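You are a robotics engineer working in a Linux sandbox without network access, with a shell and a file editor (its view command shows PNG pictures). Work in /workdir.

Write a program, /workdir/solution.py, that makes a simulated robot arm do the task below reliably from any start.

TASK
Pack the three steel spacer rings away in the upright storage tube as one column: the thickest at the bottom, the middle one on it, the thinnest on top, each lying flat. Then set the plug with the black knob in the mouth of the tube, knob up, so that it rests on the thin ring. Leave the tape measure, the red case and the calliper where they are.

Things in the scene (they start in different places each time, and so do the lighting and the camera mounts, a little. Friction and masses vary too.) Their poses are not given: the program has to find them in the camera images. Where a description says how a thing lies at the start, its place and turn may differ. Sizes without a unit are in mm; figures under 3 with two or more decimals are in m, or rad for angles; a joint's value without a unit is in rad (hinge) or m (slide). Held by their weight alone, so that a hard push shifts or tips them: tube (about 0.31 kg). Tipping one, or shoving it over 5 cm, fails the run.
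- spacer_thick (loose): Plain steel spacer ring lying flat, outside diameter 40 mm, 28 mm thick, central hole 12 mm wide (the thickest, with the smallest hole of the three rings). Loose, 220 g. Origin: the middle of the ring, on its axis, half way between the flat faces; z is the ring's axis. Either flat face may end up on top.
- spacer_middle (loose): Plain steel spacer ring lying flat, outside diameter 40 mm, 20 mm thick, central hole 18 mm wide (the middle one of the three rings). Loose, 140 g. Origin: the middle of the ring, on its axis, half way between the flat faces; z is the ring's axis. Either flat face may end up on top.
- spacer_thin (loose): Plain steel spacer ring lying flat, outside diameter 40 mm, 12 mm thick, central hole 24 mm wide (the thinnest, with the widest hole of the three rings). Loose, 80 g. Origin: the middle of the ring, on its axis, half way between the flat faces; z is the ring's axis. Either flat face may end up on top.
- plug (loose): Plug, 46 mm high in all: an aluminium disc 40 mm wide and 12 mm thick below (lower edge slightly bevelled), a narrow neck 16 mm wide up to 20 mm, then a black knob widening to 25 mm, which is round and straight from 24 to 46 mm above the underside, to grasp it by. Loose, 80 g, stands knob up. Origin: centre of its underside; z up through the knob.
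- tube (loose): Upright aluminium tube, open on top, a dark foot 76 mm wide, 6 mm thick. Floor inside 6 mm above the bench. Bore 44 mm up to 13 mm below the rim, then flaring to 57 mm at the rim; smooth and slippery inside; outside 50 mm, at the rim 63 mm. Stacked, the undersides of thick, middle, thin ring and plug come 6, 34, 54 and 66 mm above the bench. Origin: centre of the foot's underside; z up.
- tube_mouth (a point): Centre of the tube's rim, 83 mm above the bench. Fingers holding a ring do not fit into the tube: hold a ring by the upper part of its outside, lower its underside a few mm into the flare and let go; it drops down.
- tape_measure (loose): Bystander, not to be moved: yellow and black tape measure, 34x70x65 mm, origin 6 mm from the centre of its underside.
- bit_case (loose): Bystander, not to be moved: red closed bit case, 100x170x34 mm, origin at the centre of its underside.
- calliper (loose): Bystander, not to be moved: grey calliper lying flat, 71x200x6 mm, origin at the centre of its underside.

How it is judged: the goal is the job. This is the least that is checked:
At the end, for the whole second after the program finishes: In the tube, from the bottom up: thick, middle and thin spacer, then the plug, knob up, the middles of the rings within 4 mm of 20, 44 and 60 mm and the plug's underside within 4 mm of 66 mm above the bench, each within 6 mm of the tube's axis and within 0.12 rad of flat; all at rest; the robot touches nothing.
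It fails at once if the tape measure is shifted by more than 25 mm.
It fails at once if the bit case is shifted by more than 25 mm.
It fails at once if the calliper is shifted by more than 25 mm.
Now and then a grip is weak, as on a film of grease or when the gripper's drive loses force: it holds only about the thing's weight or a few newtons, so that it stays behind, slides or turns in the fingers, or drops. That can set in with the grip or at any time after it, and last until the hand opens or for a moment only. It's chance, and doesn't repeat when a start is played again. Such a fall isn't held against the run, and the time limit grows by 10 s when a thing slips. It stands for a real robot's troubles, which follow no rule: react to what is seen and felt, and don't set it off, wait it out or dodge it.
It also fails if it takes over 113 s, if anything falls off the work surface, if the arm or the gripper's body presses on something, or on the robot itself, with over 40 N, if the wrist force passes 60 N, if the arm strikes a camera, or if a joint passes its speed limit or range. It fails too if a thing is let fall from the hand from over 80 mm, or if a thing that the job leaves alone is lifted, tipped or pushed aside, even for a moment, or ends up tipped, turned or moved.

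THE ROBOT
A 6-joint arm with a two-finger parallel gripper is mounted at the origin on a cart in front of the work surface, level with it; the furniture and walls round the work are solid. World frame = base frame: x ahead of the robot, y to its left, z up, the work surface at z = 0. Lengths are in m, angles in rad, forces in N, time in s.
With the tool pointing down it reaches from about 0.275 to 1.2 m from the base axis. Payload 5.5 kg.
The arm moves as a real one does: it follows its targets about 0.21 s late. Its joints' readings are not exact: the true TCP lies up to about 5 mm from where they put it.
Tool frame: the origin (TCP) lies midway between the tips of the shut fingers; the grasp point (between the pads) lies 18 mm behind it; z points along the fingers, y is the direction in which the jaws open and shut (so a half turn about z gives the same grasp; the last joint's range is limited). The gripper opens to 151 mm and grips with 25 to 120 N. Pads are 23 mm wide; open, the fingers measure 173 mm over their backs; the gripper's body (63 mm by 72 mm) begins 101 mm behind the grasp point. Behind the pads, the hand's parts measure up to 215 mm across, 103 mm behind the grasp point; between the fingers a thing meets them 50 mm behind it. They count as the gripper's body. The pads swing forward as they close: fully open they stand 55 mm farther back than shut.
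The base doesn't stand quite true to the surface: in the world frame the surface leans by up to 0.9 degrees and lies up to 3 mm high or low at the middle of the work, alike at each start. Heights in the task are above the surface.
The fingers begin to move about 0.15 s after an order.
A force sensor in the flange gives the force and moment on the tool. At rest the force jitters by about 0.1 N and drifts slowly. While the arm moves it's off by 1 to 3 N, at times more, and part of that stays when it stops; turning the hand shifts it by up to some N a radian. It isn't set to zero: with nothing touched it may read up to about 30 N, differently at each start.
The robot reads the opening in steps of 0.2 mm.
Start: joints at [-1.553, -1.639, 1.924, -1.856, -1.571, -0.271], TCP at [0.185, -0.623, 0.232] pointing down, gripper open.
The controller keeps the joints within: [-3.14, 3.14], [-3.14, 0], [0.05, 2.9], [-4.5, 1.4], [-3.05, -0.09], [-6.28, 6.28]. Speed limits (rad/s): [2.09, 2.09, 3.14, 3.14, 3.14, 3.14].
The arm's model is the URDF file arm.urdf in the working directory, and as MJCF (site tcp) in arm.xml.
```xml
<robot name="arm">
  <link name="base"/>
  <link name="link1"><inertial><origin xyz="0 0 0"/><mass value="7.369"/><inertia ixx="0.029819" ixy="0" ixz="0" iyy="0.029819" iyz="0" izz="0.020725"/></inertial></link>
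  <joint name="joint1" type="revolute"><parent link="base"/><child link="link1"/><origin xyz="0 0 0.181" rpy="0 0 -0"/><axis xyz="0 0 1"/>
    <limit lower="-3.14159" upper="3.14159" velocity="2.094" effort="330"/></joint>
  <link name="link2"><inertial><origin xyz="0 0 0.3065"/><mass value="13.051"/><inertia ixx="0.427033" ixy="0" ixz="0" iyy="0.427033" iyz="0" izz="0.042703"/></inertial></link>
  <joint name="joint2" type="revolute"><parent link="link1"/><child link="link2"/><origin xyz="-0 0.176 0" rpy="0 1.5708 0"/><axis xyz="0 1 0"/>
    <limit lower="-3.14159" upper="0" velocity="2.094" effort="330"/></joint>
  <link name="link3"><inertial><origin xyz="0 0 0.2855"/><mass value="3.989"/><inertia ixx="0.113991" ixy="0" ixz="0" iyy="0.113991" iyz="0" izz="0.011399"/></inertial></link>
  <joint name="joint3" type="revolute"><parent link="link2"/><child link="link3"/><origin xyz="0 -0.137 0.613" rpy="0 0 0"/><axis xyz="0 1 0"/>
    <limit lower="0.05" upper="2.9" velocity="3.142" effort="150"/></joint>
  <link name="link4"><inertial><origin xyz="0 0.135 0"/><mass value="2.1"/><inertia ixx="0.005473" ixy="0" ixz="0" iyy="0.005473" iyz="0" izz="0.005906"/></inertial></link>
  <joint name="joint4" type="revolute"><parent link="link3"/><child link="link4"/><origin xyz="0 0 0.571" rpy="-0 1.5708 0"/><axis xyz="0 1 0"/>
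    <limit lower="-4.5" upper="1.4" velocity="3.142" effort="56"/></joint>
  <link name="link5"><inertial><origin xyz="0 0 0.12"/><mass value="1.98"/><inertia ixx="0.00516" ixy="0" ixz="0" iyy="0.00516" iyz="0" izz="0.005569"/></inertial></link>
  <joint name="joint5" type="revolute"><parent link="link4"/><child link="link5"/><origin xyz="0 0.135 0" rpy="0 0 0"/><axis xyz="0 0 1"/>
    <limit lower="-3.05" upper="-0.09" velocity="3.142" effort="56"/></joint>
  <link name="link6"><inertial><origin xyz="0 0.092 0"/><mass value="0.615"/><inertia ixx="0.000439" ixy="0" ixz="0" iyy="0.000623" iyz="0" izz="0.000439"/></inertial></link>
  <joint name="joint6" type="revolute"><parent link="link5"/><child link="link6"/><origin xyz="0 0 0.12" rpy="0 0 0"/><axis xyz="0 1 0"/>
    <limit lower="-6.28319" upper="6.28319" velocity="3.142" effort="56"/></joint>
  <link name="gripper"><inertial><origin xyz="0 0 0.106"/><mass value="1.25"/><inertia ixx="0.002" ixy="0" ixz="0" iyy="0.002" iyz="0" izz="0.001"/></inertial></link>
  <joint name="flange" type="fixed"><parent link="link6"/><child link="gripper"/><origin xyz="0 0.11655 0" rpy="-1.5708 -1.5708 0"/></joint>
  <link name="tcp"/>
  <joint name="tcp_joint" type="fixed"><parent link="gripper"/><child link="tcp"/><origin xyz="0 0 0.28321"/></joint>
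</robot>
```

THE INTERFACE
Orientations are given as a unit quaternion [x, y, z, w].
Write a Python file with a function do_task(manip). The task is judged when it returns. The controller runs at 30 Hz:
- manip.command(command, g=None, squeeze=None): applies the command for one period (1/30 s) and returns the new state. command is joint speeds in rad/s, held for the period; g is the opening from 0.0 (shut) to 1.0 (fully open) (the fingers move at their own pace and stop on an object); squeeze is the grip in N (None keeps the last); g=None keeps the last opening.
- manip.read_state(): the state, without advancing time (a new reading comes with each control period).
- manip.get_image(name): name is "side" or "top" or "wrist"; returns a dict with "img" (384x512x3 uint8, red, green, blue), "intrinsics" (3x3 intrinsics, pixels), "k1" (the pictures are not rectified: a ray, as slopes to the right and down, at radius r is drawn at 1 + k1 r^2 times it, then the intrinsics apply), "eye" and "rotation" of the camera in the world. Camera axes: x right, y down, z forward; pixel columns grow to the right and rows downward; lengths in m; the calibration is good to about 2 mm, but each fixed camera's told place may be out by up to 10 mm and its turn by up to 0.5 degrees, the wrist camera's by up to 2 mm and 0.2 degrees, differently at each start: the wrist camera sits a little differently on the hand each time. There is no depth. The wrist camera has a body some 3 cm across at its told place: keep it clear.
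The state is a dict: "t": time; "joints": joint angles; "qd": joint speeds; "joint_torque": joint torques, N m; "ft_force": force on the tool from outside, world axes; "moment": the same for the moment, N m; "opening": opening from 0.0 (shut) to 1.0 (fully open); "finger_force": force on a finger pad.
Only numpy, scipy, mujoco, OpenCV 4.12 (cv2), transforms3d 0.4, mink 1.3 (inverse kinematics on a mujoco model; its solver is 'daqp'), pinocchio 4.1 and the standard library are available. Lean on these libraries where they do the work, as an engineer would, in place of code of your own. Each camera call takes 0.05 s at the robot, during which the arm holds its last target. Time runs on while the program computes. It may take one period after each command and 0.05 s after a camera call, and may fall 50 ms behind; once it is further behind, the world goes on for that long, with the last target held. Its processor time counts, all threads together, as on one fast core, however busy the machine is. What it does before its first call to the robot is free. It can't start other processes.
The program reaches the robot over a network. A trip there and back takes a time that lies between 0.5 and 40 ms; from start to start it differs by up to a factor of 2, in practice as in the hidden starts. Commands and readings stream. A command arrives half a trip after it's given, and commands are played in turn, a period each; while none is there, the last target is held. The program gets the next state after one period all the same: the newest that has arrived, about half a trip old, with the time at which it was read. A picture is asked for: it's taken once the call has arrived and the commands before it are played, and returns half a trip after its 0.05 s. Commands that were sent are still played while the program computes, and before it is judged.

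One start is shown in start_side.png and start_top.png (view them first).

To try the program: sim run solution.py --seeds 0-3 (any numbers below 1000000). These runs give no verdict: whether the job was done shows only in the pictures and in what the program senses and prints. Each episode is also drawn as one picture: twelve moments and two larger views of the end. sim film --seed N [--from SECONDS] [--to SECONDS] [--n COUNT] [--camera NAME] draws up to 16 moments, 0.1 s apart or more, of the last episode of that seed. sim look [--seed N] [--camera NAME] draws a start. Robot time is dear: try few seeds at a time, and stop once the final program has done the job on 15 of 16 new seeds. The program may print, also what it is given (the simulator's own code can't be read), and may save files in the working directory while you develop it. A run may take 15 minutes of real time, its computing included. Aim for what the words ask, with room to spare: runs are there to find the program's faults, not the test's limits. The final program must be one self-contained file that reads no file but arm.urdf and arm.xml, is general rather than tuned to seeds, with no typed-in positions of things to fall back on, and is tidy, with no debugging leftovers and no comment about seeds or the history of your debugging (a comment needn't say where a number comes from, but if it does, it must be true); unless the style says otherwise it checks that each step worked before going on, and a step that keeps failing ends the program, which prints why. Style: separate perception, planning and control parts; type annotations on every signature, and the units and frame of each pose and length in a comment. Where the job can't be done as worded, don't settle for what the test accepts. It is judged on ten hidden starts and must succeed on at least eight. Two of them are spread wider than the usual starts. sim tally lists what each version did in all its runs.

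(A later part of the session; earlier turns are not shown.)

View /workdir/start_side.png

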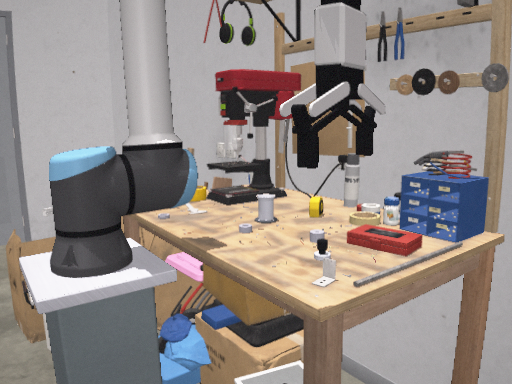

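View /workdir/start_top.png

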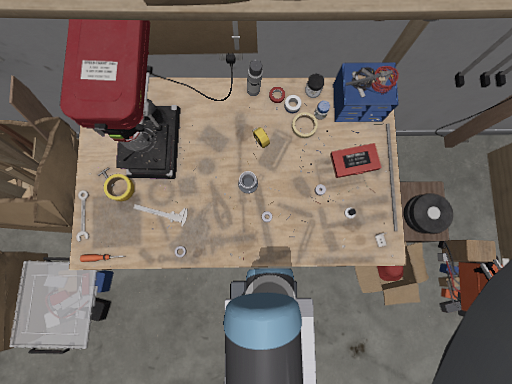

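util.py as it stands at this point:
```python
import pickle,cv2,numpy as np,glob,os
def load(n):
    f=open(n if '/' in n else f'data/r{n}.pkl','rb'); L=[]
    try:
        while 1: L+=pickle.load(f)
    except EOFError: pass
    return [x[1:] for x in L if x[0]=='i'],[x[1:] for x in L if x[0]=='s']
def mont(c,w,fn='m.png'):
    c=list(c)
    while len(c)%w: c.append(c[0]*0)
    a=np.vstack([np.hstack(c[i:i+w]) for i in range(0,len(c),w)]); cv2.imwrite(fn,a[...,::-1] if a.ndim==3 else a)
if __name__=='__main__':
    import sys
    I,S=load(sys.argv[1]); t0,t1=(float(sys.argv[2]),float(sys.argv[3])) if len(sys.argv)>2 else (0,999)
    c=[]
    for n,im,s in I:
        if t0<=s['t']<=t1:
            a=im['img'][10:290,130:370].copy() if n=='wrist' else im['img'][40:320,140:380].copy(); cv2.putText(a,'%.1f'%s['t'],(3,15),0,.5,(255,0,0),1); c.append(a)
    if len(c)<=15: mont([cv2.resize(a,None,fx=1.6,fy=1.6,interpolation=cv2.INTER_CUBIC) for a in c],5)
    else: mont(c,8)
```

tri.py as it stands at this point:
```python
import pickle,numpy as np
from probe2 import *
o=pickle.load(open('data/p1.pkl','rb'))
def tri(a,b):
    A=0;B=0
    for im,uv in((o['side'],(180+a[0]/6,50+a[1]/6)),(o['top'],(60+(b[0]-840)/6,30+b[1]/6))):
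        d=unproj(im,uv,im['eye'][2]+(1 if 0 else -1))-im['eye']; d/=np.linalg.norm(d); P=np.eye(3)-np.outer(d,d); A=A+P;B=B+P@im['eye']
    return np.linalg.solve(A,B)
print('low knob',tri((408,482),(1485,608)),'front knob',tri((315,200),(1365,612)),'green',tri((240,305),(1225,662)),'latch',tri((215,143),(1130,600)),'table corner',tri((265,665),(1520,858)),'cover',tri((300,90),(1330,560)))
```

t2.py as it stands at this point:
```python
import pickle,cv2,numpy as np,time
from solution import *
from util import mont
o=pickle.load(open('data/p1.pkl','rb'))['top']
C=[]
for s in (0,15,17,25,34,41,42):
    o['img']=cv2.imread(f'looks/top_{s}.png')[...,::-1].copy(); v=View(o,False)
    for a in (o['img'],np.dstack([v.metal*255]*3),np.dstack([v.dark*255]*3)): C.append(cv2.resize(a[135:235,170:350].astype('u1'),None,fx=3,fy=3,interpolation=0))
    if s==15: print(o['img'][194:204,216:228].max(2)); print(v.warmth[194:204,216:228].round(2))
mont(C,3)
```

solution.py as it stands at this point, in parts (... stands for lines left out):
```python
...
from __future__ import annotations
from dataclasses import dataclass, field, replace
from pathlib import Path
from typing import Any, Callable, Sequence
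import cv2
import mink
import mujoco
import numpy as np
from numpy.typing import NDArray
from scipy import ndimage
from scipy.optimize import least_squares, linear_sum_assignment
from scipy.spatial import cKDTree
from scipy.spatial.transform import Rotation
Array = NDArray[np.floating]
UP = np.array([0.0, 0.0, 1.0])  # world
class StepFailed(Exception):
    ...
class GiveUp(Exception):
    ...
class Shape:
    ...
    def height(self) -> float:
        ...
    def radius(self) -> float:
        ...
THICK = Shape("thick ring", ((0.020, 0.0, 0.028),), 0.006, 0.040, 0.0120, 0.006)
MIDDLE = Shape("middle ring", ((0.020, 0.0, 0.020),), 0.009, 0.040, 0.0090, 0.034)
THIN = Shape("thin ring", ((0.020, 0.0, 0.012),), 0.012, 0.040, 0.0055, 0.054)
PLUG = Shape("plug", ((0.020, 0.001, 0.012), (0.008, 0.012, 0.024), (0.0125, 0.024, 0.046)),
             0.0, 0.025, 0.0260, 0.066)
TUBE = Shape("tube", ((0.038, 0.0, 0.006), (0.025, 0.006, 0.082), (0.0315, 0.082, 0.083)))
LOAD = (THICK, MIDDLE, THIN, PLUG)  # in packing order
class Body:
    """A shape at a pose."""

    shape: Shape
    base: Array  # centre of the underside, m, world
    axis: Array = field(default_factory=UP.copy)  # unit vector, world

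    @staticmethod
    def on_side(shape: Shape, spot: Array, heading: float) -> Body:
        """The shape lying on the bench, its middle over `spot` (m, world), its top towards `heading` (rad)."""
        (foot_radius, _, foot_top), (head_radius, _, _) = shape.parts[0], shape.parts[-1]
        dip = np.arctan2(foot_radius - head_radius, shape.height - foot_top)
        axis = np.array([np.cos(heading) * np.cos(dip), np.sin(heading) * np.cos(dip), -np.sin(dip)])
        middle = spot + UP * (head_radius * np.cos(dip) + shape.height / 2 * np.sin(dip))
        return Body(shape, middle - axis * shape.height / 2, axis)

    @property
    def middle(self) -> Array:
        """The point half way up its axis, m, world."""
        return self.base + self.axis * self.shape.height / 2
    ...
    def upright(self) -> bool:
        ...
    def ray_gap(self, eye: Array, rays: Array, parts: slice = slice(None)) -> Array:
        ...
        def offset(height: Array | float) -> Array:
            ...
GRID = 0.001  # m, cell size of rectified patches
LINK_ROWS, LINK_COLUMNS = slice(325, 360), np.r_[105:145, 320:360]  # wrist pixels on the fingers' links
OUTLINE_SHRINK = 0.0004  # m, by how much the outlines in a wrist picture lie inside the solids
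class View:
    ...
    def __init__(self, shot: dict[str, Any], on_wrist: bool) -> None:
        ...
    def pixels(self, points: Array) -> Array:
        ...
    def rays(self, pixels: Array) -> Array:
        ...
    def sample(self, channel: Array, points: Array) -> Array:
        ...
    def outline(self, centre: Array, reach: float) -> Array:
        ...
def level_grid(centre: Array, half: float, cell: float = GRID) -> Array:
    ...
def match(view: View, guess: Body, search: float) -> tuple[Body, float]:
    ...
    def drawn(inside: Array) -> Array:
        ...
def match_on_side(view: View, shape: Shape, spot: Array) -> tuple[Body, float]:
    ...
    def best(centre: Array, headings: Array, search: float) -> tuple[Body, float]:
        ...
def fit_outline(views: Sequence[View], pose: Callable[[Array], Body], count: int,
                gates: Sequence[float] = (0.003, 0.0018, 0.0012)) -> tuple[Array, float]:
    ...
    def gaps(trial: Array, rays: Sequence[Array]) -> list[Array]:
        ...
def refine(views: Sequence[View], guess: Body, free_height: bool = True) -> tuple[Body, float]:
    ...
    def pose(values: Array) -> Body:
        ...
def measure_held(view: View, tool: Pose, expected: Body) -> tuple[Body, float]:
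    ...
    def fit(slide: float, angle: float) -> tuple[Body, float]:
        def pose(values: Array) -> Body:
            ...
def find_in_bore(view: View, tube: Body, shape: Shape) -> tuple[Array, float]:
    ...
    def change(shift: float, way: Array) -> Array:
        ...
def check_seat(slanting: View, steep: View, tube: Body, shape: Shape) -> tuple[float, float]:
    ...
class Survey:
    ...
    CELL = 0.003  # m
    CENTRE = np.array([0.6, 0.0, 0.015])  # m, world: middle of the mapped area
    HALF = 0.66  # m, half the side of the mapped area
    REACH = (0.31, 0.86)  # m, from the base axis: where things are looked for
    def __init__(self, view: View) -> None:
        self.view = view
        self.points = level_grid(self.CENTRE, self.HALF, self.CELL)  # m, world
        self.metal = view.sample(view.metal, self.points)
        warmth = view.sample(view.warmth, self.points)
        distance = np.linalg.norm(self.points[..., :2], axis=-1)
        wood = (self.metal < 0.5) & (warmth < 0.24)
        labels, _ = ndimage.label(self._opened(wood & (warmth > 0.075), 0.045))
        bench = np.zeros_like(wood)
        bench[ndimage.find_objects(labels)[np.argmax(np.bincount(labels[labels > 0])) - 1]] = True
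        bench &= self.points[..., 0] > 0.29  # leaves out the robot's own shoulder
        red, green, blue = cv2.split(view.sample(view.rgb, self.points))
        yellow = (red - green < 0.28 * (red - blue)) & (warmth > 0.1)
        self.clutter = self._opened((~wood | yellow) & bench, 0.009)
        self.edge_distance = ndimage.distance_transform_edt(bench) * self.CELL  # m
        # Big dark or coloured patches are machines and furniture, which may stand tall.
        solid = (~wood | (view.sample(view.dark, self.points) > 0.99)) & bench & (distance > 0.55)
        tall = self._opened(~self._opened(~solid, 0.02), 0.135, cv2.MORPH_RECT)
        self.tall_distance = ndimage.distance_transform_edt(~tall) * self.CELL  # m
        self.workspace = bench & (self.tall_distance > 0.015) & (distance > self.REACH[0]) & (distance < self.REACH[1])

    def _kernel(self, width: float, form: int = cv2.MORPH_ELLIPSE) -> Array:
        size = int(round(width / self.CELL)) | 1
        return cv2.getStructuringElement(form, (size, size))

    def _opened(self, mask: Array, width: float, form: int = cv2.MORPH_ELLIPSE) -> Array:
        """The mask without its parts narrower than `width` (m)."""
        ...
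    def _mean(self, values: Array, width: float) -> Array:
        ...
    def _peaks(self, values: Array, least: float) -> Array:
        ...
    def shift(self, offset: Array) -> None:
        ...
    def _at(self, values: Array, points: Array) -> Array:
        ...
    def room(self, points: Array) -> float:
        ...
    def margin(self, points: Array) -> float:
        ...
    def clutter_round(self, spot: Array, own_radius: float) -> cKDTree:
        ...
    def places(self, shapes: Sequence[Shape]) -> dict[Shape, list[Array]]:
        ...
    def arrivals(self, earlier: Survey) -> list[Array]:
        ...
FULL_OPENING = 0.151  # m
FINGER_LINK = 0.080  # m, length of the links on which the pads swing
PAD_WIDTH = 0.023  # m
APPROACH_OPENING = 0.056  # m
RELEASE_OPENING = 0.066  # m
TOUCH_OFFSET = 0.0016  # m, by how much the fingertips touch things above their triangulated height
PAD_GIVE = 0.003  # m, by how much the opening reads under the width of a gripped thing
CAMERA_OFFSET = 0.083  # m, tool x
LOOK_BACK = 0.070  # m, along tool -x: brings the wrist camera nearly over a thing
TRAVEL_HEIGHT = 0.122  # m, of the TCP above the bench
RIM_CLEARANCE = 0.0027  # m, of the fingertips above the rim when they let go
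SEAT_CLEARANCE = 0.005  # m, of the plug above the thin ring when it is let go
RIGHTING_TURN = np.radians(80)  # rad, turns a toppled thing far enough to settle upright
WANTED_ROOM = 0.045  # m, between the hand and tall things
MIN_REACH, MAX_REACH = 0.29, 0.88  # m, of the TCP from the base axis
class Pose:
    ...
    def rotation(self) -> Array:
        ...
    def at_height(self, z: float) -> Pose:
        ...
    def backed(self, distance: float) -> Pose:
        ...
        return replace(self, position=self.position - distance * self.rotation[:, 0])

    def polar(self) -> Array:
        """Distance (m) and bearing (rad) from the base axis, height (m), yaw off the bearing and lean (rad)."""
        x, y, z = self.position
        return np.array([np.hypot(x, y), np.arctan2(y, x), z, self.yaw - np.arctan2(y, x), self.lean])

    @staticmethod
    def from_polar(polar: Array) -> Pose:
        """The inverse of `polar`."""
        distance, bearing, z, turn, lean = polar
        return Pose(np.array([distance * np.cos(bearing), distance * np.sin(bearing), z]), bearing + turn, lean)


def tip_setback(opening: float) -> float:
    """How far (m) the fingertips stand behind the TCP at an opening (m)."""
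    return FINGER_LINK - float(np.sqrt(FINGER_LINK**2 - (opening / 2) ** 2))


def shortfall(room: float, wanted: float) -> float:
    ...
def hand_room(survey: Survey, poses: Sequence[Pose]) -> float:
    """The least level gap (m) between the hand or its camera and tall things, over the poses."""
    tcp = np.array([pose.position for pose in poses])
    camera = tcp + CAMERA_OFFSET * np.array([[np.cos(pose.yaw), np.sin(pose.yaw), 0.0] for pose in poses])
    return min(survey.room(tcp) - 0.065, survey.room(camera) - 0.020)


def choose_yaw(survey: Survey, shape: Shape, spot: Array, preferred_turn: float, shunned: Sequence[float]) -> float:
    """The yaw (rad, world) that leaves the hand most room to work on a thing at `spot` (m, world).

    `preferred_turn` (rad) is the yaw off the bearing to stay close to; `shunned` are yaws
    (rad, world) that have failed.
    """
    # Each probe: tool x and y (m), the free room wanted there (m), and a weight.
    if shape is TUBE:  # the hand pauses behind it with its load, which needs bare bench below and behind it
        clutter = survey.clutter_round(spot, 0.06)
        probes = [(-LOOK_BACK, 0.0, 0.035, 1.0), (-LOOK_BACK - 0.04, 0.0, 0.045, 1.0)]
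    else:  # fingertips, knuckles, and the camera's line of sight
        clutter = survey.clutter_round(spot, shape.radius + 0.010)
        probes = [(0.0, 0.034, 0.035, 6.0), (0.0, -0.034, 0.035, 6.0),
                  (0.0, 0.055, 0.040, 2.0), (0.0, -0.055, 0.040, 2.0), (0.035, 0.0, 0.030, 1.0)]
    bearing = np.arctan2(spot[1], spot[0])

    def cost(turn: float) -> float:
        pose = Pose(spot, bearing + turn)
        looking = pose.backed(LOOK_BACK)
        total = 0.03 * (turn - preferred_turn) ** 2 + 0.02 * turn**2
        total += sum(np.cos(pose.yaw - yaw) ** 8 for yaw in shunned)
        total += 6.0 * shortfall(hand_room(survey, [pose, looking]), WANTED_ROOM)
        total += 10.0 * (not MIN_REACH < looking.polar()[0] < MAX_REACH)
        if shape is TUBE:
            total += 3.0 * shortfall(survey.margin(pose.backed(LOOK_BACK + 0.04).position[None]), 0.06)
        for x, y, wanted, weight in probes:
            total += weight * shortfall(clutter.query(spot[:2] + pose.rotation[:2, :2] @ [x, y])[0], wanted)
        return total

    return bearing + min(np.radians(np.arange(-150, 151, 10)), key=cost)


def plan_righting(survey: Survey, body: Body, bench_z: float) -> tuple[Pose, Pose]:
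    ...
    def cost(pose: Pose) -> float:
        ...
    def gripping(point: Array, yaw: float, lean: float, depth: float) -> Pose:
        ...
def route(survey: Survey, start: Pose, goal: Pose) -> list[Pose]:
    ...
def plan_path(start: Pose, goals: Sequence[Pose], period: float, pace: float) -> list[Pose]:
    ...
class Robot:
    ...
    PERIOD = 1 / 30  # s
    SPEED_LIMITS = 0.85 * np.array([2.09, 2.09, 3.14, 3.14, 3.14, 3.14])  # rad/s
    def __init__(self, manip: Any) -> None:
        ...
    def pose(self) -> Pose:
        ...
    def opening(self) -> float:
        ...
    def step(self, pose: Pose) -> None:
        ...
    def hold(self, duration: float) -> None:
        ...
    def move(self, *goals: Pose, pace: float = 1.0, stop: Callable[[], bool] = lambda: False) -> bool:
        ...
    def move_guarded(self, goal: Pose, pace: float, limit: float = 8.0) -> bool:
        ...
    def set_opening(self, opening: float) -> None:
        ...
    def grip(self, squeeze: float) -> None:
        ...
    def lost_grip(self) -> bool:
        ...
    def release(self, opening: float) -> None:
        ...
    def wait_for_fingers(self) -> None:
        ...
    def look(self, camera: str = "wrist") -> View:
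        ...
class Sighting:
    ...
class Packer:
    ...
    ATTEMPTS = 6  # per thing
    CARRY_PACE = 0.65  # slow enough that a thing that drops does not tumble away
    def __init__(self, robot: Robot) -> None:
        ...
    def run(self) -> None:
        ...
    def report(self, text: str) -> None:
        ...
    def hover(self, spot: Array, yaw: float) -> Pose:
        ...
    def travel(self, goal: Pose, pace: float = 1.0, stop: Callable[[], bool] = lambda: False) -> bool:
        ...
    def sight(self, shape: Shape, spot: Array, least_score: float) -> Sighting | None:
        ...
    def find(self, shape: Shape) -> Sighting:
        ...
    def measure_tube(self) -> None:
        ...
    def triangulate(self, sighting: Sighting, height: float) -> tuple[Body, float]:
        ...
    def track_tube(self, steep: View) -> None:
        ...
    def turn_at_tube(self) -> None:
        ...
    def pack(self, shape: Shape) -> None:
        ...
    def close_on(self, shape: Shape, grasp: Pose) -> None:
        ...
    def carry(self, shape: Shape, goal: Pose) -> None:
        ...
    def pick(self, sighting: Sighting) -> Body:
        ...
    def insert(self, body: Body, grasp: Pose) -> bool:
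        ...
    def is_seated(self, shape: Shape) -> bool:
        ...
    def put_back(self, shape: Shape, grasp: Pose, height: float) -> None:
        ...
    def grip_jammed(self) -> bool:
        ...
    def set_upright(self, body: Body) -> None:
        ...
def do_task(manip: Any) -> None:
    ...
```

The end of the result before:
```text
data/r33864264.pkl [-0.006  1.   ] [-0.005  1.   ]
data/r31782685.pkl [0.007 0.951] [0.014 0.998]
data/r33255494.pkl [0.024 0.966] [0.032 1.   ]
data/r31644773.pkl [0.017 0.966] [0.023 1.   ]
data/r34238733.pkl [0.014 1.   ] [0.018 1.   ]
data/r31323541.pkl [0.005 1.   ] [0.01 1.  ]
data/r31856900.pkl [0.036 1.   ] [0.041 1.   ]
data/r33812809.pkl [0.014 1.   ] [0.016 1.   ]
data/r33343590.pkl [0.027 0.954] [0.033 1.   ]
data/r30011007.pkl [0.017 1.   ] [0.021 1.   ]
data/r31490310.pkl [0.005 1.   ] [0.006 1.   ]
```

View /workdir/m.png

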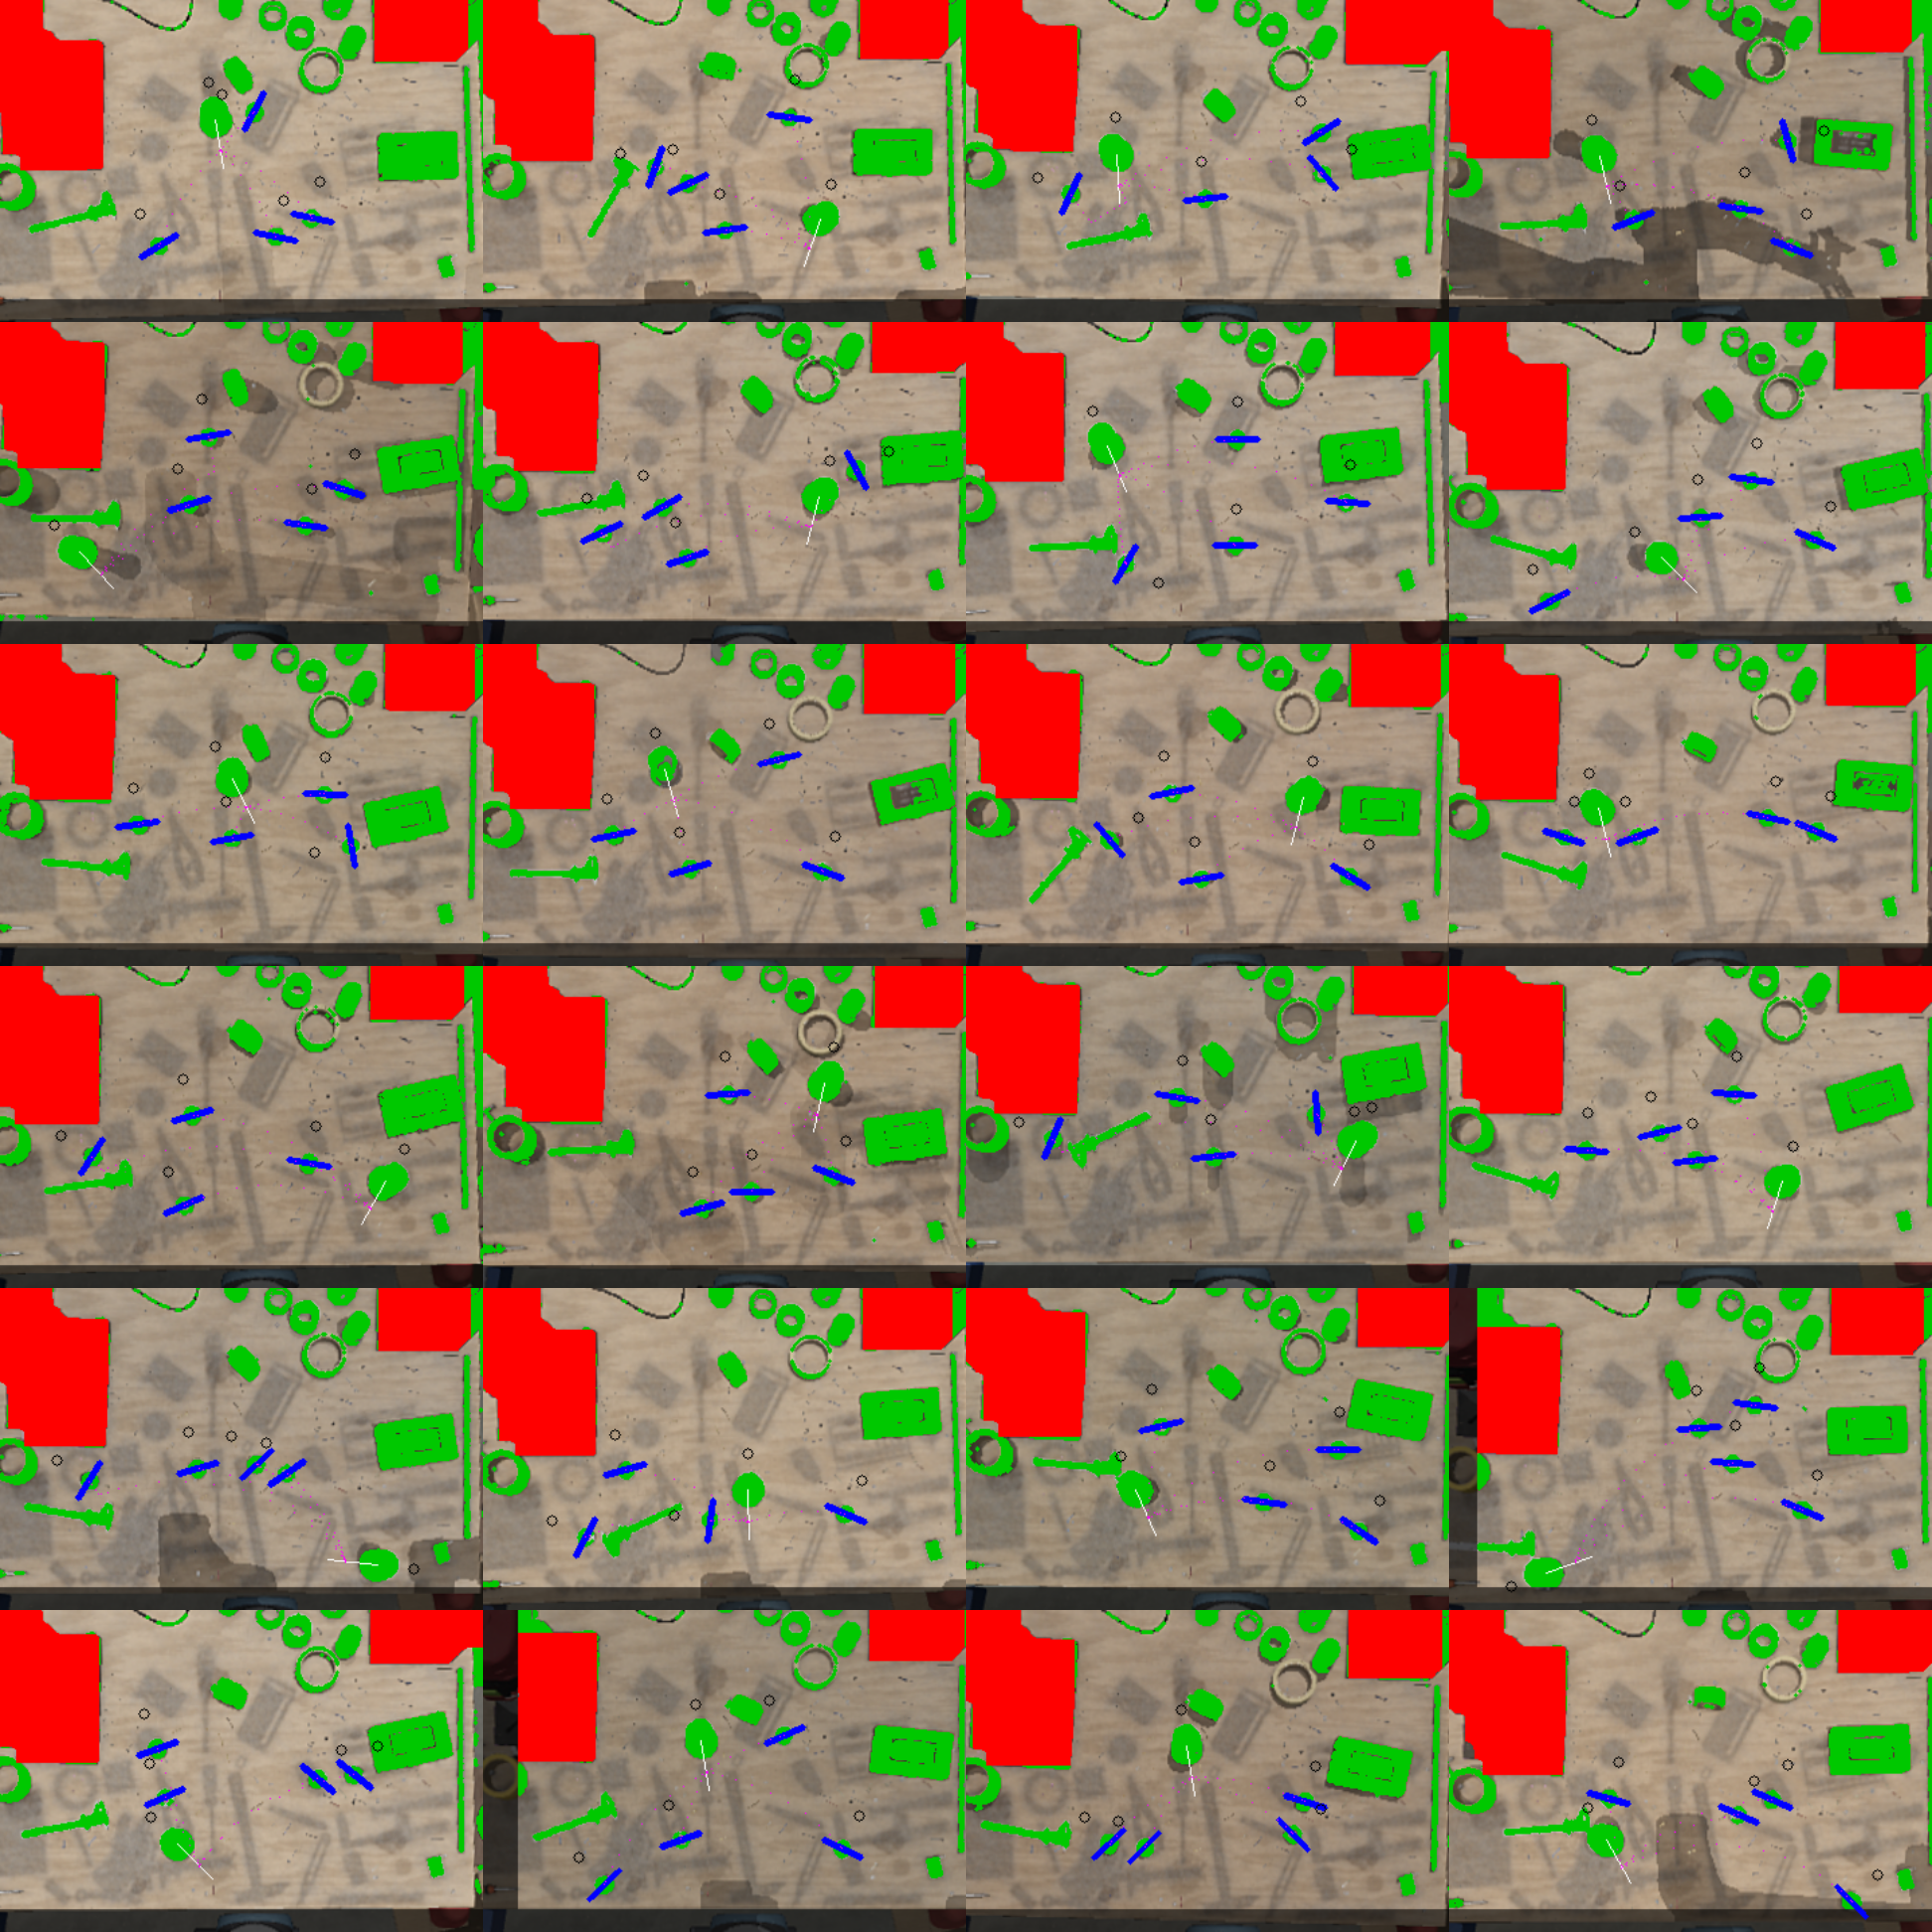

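```bash
cd /workdir; python - <<'E'
s=open('solution.py').read()
s=s.replace("self._opened(wood & (warmth > 0.075), 0.045)","self._opened(wood & (warmth > 0.068), 0.024)")
s=s.replace("        bench &= self.points[..., 0] > 0.29  # leaves out the robot's own shoulder\n","")
a=s.index("    tcp = np.array([pose.position"); b=s.index("def choose_yaw")
s=s[:a]+'''    tcp = np.array([pose.position for pose in poses])
    ahead = np.array([[np.cos(pose.yaw), np.sin(pose.yaw), 0.0] for pose in poses])
    across = np.cross(UP, ahead)
    outer = np.vstack([tcp + CAMERA_OFFSET * ahead, tcp + 0.045 * across, tcp - 0.045 * across])
    return min(survey.room(tcp) - 0.040, survey.room(outer) - 0.022)


'''+s[b:]
s=s.replace("total += 6.0 * shortfall(hand_room","total += 10.0 * shortfall(hand_room")
open('solution.py','w').write(s)
E
cat > t11.py <<'E'
from solution import *
from util import *
o=pickle.load(open('data/p1.pkl','rb'))['top']; E=[];H=[]
for s in range(144):
    o['img']=cv2.imread(f'looks/top_{s}.png')[...,::-1].copy(); S=Survey(View(o,False)); p=S.points[S.edge_distance>0]; E.append([*p.min(0)[:2],*p.max(0)[:2],S.room(np.array([[.65,.4,0]])),S.room(np.array([[.55,-.1,0]]))])
    P=S.places((TUBE,*LOAD))
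    for sh in P:
        p=P[sh][0]; y=choose_yaw(S,sh,p,0,[]); q=Pose(p,y)
        if sh is TUBE: T=q.backed(.07)
        cl=S.clutter_round(p,.03); f=min(cl.query((p+k*.034*q.rotation[:,1])[:2])[0] for k in(1,-1)) if sh is not TUBE else 1
        H.append((round(hand_room(S,[q,q.backed(.07)]),3),round(hand_room(S,plan_path(q,route(S,q,T),.1,1)),3),round(f,3),s,sh.name,p.round(2).tolist(),round(y,2)))
print(np.percentile(E,[0,2,50,98,100],axis=0).round(3))
for k in range(3): print(*sorted(H,key=lambda h:h[k])[:5],sep='\n'); print()
p=np.array([h[5] for h in H]); print(p.min(0),p.max(0),np.percentile(np.linalg.norm(p,axis=1),[0,100]))
E
python t11.py
```

```text
[[-0.06  -0.66   0.987  0.66   0.     0.287]
 [ 0.064 -0.66   0.987  0.66   0.     0.293]
 [ 0.15  -0.66   1.014  0.66   0.     0.317]
 [ 0.195 -0.621  1.044  0.66   0.     0.348]
 [ 0.207 -0.594  1.047  0.66   0.073  0.354]]
(-0.006, -0.004, 0.023, 76, 'middle ring', [0.57, 0.4, 0.0], np.float64(1.14))
(0.006, 0.002, 0.025, 58, 'plug', [0.6, 0.34, 0.0], np.float64(-0.0))
(0.014, 0.012, 0.033, 110, 'middle ring', [0.56, 0.32, 0.0], np.float64(-0.18))
(0.018, 0.013, 1, 73, 'tube', [0.62, 0.31, 0.0], np.float64(2.21))
(0.02, 0.022, 0.017, 55, 'plug', [0.53, 0.39, 0.0], np.float64(-0.76))

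(-0.006, -0.004, 0.023, 76, 'middle ring', [0.57, 0.4, 0.0], np.float64(1.14))
(0.006, 0.002, 0.025, 58, 'plug', [0.6, 0.34, 0.0], np.float64(-0.0))
(0.014, 0.012, 0.033, 110, 'middle ring', [0.56, 0.32, 0.0], np.float64(-0.18))
(0.018, 0.013, 1, 73, 'tube', [0.62, 0.31, 0.0], np.float64(2.21))
(0.02, 0.022, 0.017, 55, 'plug', [0.53, 0.39, 0.0], np.float64(-0.76))

(0.02, 0.022, 0.017, 55, 'plug', [0.53, 0.39, 0.0], np.float64(-0.76))
(0.024, 0.026, 0.018, 105, 'thick ring', [0.53, 0.37, 0.0], np.float64(-0.96))
(-0.006, -0.004, 0.023, 76, 'middle ring', [0.57, 0.4, 0.0], np.float64(1.14))
(0.006, 0.002, 0.025, 58, 'plug', [0.6, 0.34, 0.0], np.float64(-0.0))
(0.046, 0.048, 0.029, 5, 'thin ring', [0.59, 0.21, 0.0], np.float64(1.05))

[ 0.26 -0.32  0.  ] [0.74 0.59 0.  ] [0.41617304 0.74672619]
```

```bash
cd /workdir; python - <<'E'
s=open('solution.py').read()
a=s.index("        labels, _ = ndimage.label(self._opened(wood"); b=s.index("        red, green, blue = cv2.split(view.sample")
s=s[:a]+'''        plain_wood = wood & (warmth > 0.085)
        rows = self._longest_run(plain_wood.mean(axis=1) > 0.3)
        bench = np.zeros_like(wood)
        bench[rows, self._longest_run(plain_wood[rows].mean(axis=0) > 0.12)] = True
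'''+s[b:]
s=s.replace('''    def _kernel(self''','''    @staticmethod
    def _longest_run(flags: Array) -> slice:
        """The longest stretch of set flags, short gaps bridged."""
        labels, _ = ndimage.label(flags | ndimage.binary_closing(flags, np.ones(9)))
        return max((run for run, in ndimage.find_objects(labels)), key=lambda run: run.stop - run.start)

    def _kernel(self''',1)
open('solution.py','w').write(s)
E
sed -i 's/^print(np.percentile/print([(i,np.round(e,2)) for i,e in enumerate(E) if e[4]>0.0 or e[2]<.95 or e[3]<.6 or e[0]<.22])\n&/' t11.py; python t11.py
```

```text
[(59, array([ 0.26, -0.53,  0.99,  0.66,  0.07,  0.3 ])), (78, array([-0.06, -0.66,  1.  ,  0.66,  0.  ,  0.31])), (138, array([ 0.27, -0.54,  1.  ,  0.66,  0.04,  0.3 ]))]
[[-0.06  -0.66   0.966  0.66   0.     0.287]
 [ 0.241 -0.591  0.978  0.66   0.     0.293]
 [ 0.276 -0.555  1.008  0.66   0.     0.318]
 [ 0.294 -0.519  1.035  0.66   0.     0.349]
 [ 0.3   -0.513  1.038  0.66   0.073  0.484]]
(-0.006, -0.004, 0.023, 76, 'middle ring', [0.57, 0.4, 0.0], np.float64(1.14))
(0.006, 0.002, 0.025, 58, 'plug', [0.6, 0.34, 0.0], np.float64(-0.0))
(0.014, 0.012, 0.033, 110, 'middle ring', [0.56, 0.32, 0.0], np.float64(-0.18))
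(0.018, 0.013, 1, 73, 'tube', [0.62, 0.31, 0.0], np.float64(2.21))
(0.02, 0.022, 0.017, 55, 'plug', [0.53, 0.39, 0.0], np.float64(-0.76))

(-0.006, -0.004, 0.023, 76, 'middle ring', [0.57, 0.4, 0.0], np.float64(1.14))
(0.006, 0.002, 0.025, 58, 'plug', [0.6, 0.34, 0.0], np.float64(-0.0))
(0.014, 0.012, 0.033, 110, 'middle ring', [0.56, 0.32, 0.0], np.float64(-0.18))
(0.018, 0.013, 1, 73, 'tube', [0.62, 0.31, 0.0], np.float64(2.21))
(0.02, 0.022, 0.017, 55, 'plug', [0.53, 0.39, 0.0], np.float64(-0.76))

(0.02, 0.022, 0.017, 55, 'plug', [0.53, 0.39, 0.0], np.float64(-0.76))
(0.024, 0.026, 0.018, 105, 'thick ring', [0.53, 0.37, 0.0], np.float64(-0.96))
(-0.006, -0.004, 0.023, 76, 'middle ring', [0.57, 0.4, 0.0], np.float64(1.14))
(0.006, 0.002, 0.025, 58, 'plug', [0.6, 0.34, 0.0], np.float64(-0.0))
(0.046, 0.048, 0.029, 5, 'thin ring', [0.59, 0.21, 0.0], np.float64(1.05))

[ 0.31 -0.32  0.  ] [0.74 0.44 0.  ] [0.41617304 0.74672619]
```

```bash
cd /workdir; cat > t12.py <<'E'
from solution import *
from util import *
o=pickle.load(open('data/p1.pkl','rb'))['top']; C=[]
for s in (59,78,138,76):
    o['img']=cv2.imread(f'looks/top_{s}.png')[...,::-1].copy(); S=Survey(View(o,False))
    a=S.view.sample(S.view.rgb,S.points); C.append(a[::-1,::-1].astype('u1')); a[S.clutter]=(0,200,0); a[S.tall_distance==0]=(255,0,0); a[S.edge_distance==0]*=.4; C.append(a[::-1,::-1].astype('u1'))
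    w=S.view.sample(S.view.warmth,S.points); C.append(cv2.applyColorMap(np.clip(w[::-1,::-1]*1000+30,0,255).astype('u1'),cv2.COLORMAP_JET)[...,::-1])
    print(np.median(w[200:230,200:260]))
mont(C,3)
E
python t12.py
```

View /workdir/m.png

```text
0.12576982
0.12662478
0.13220012
0.13134877
```

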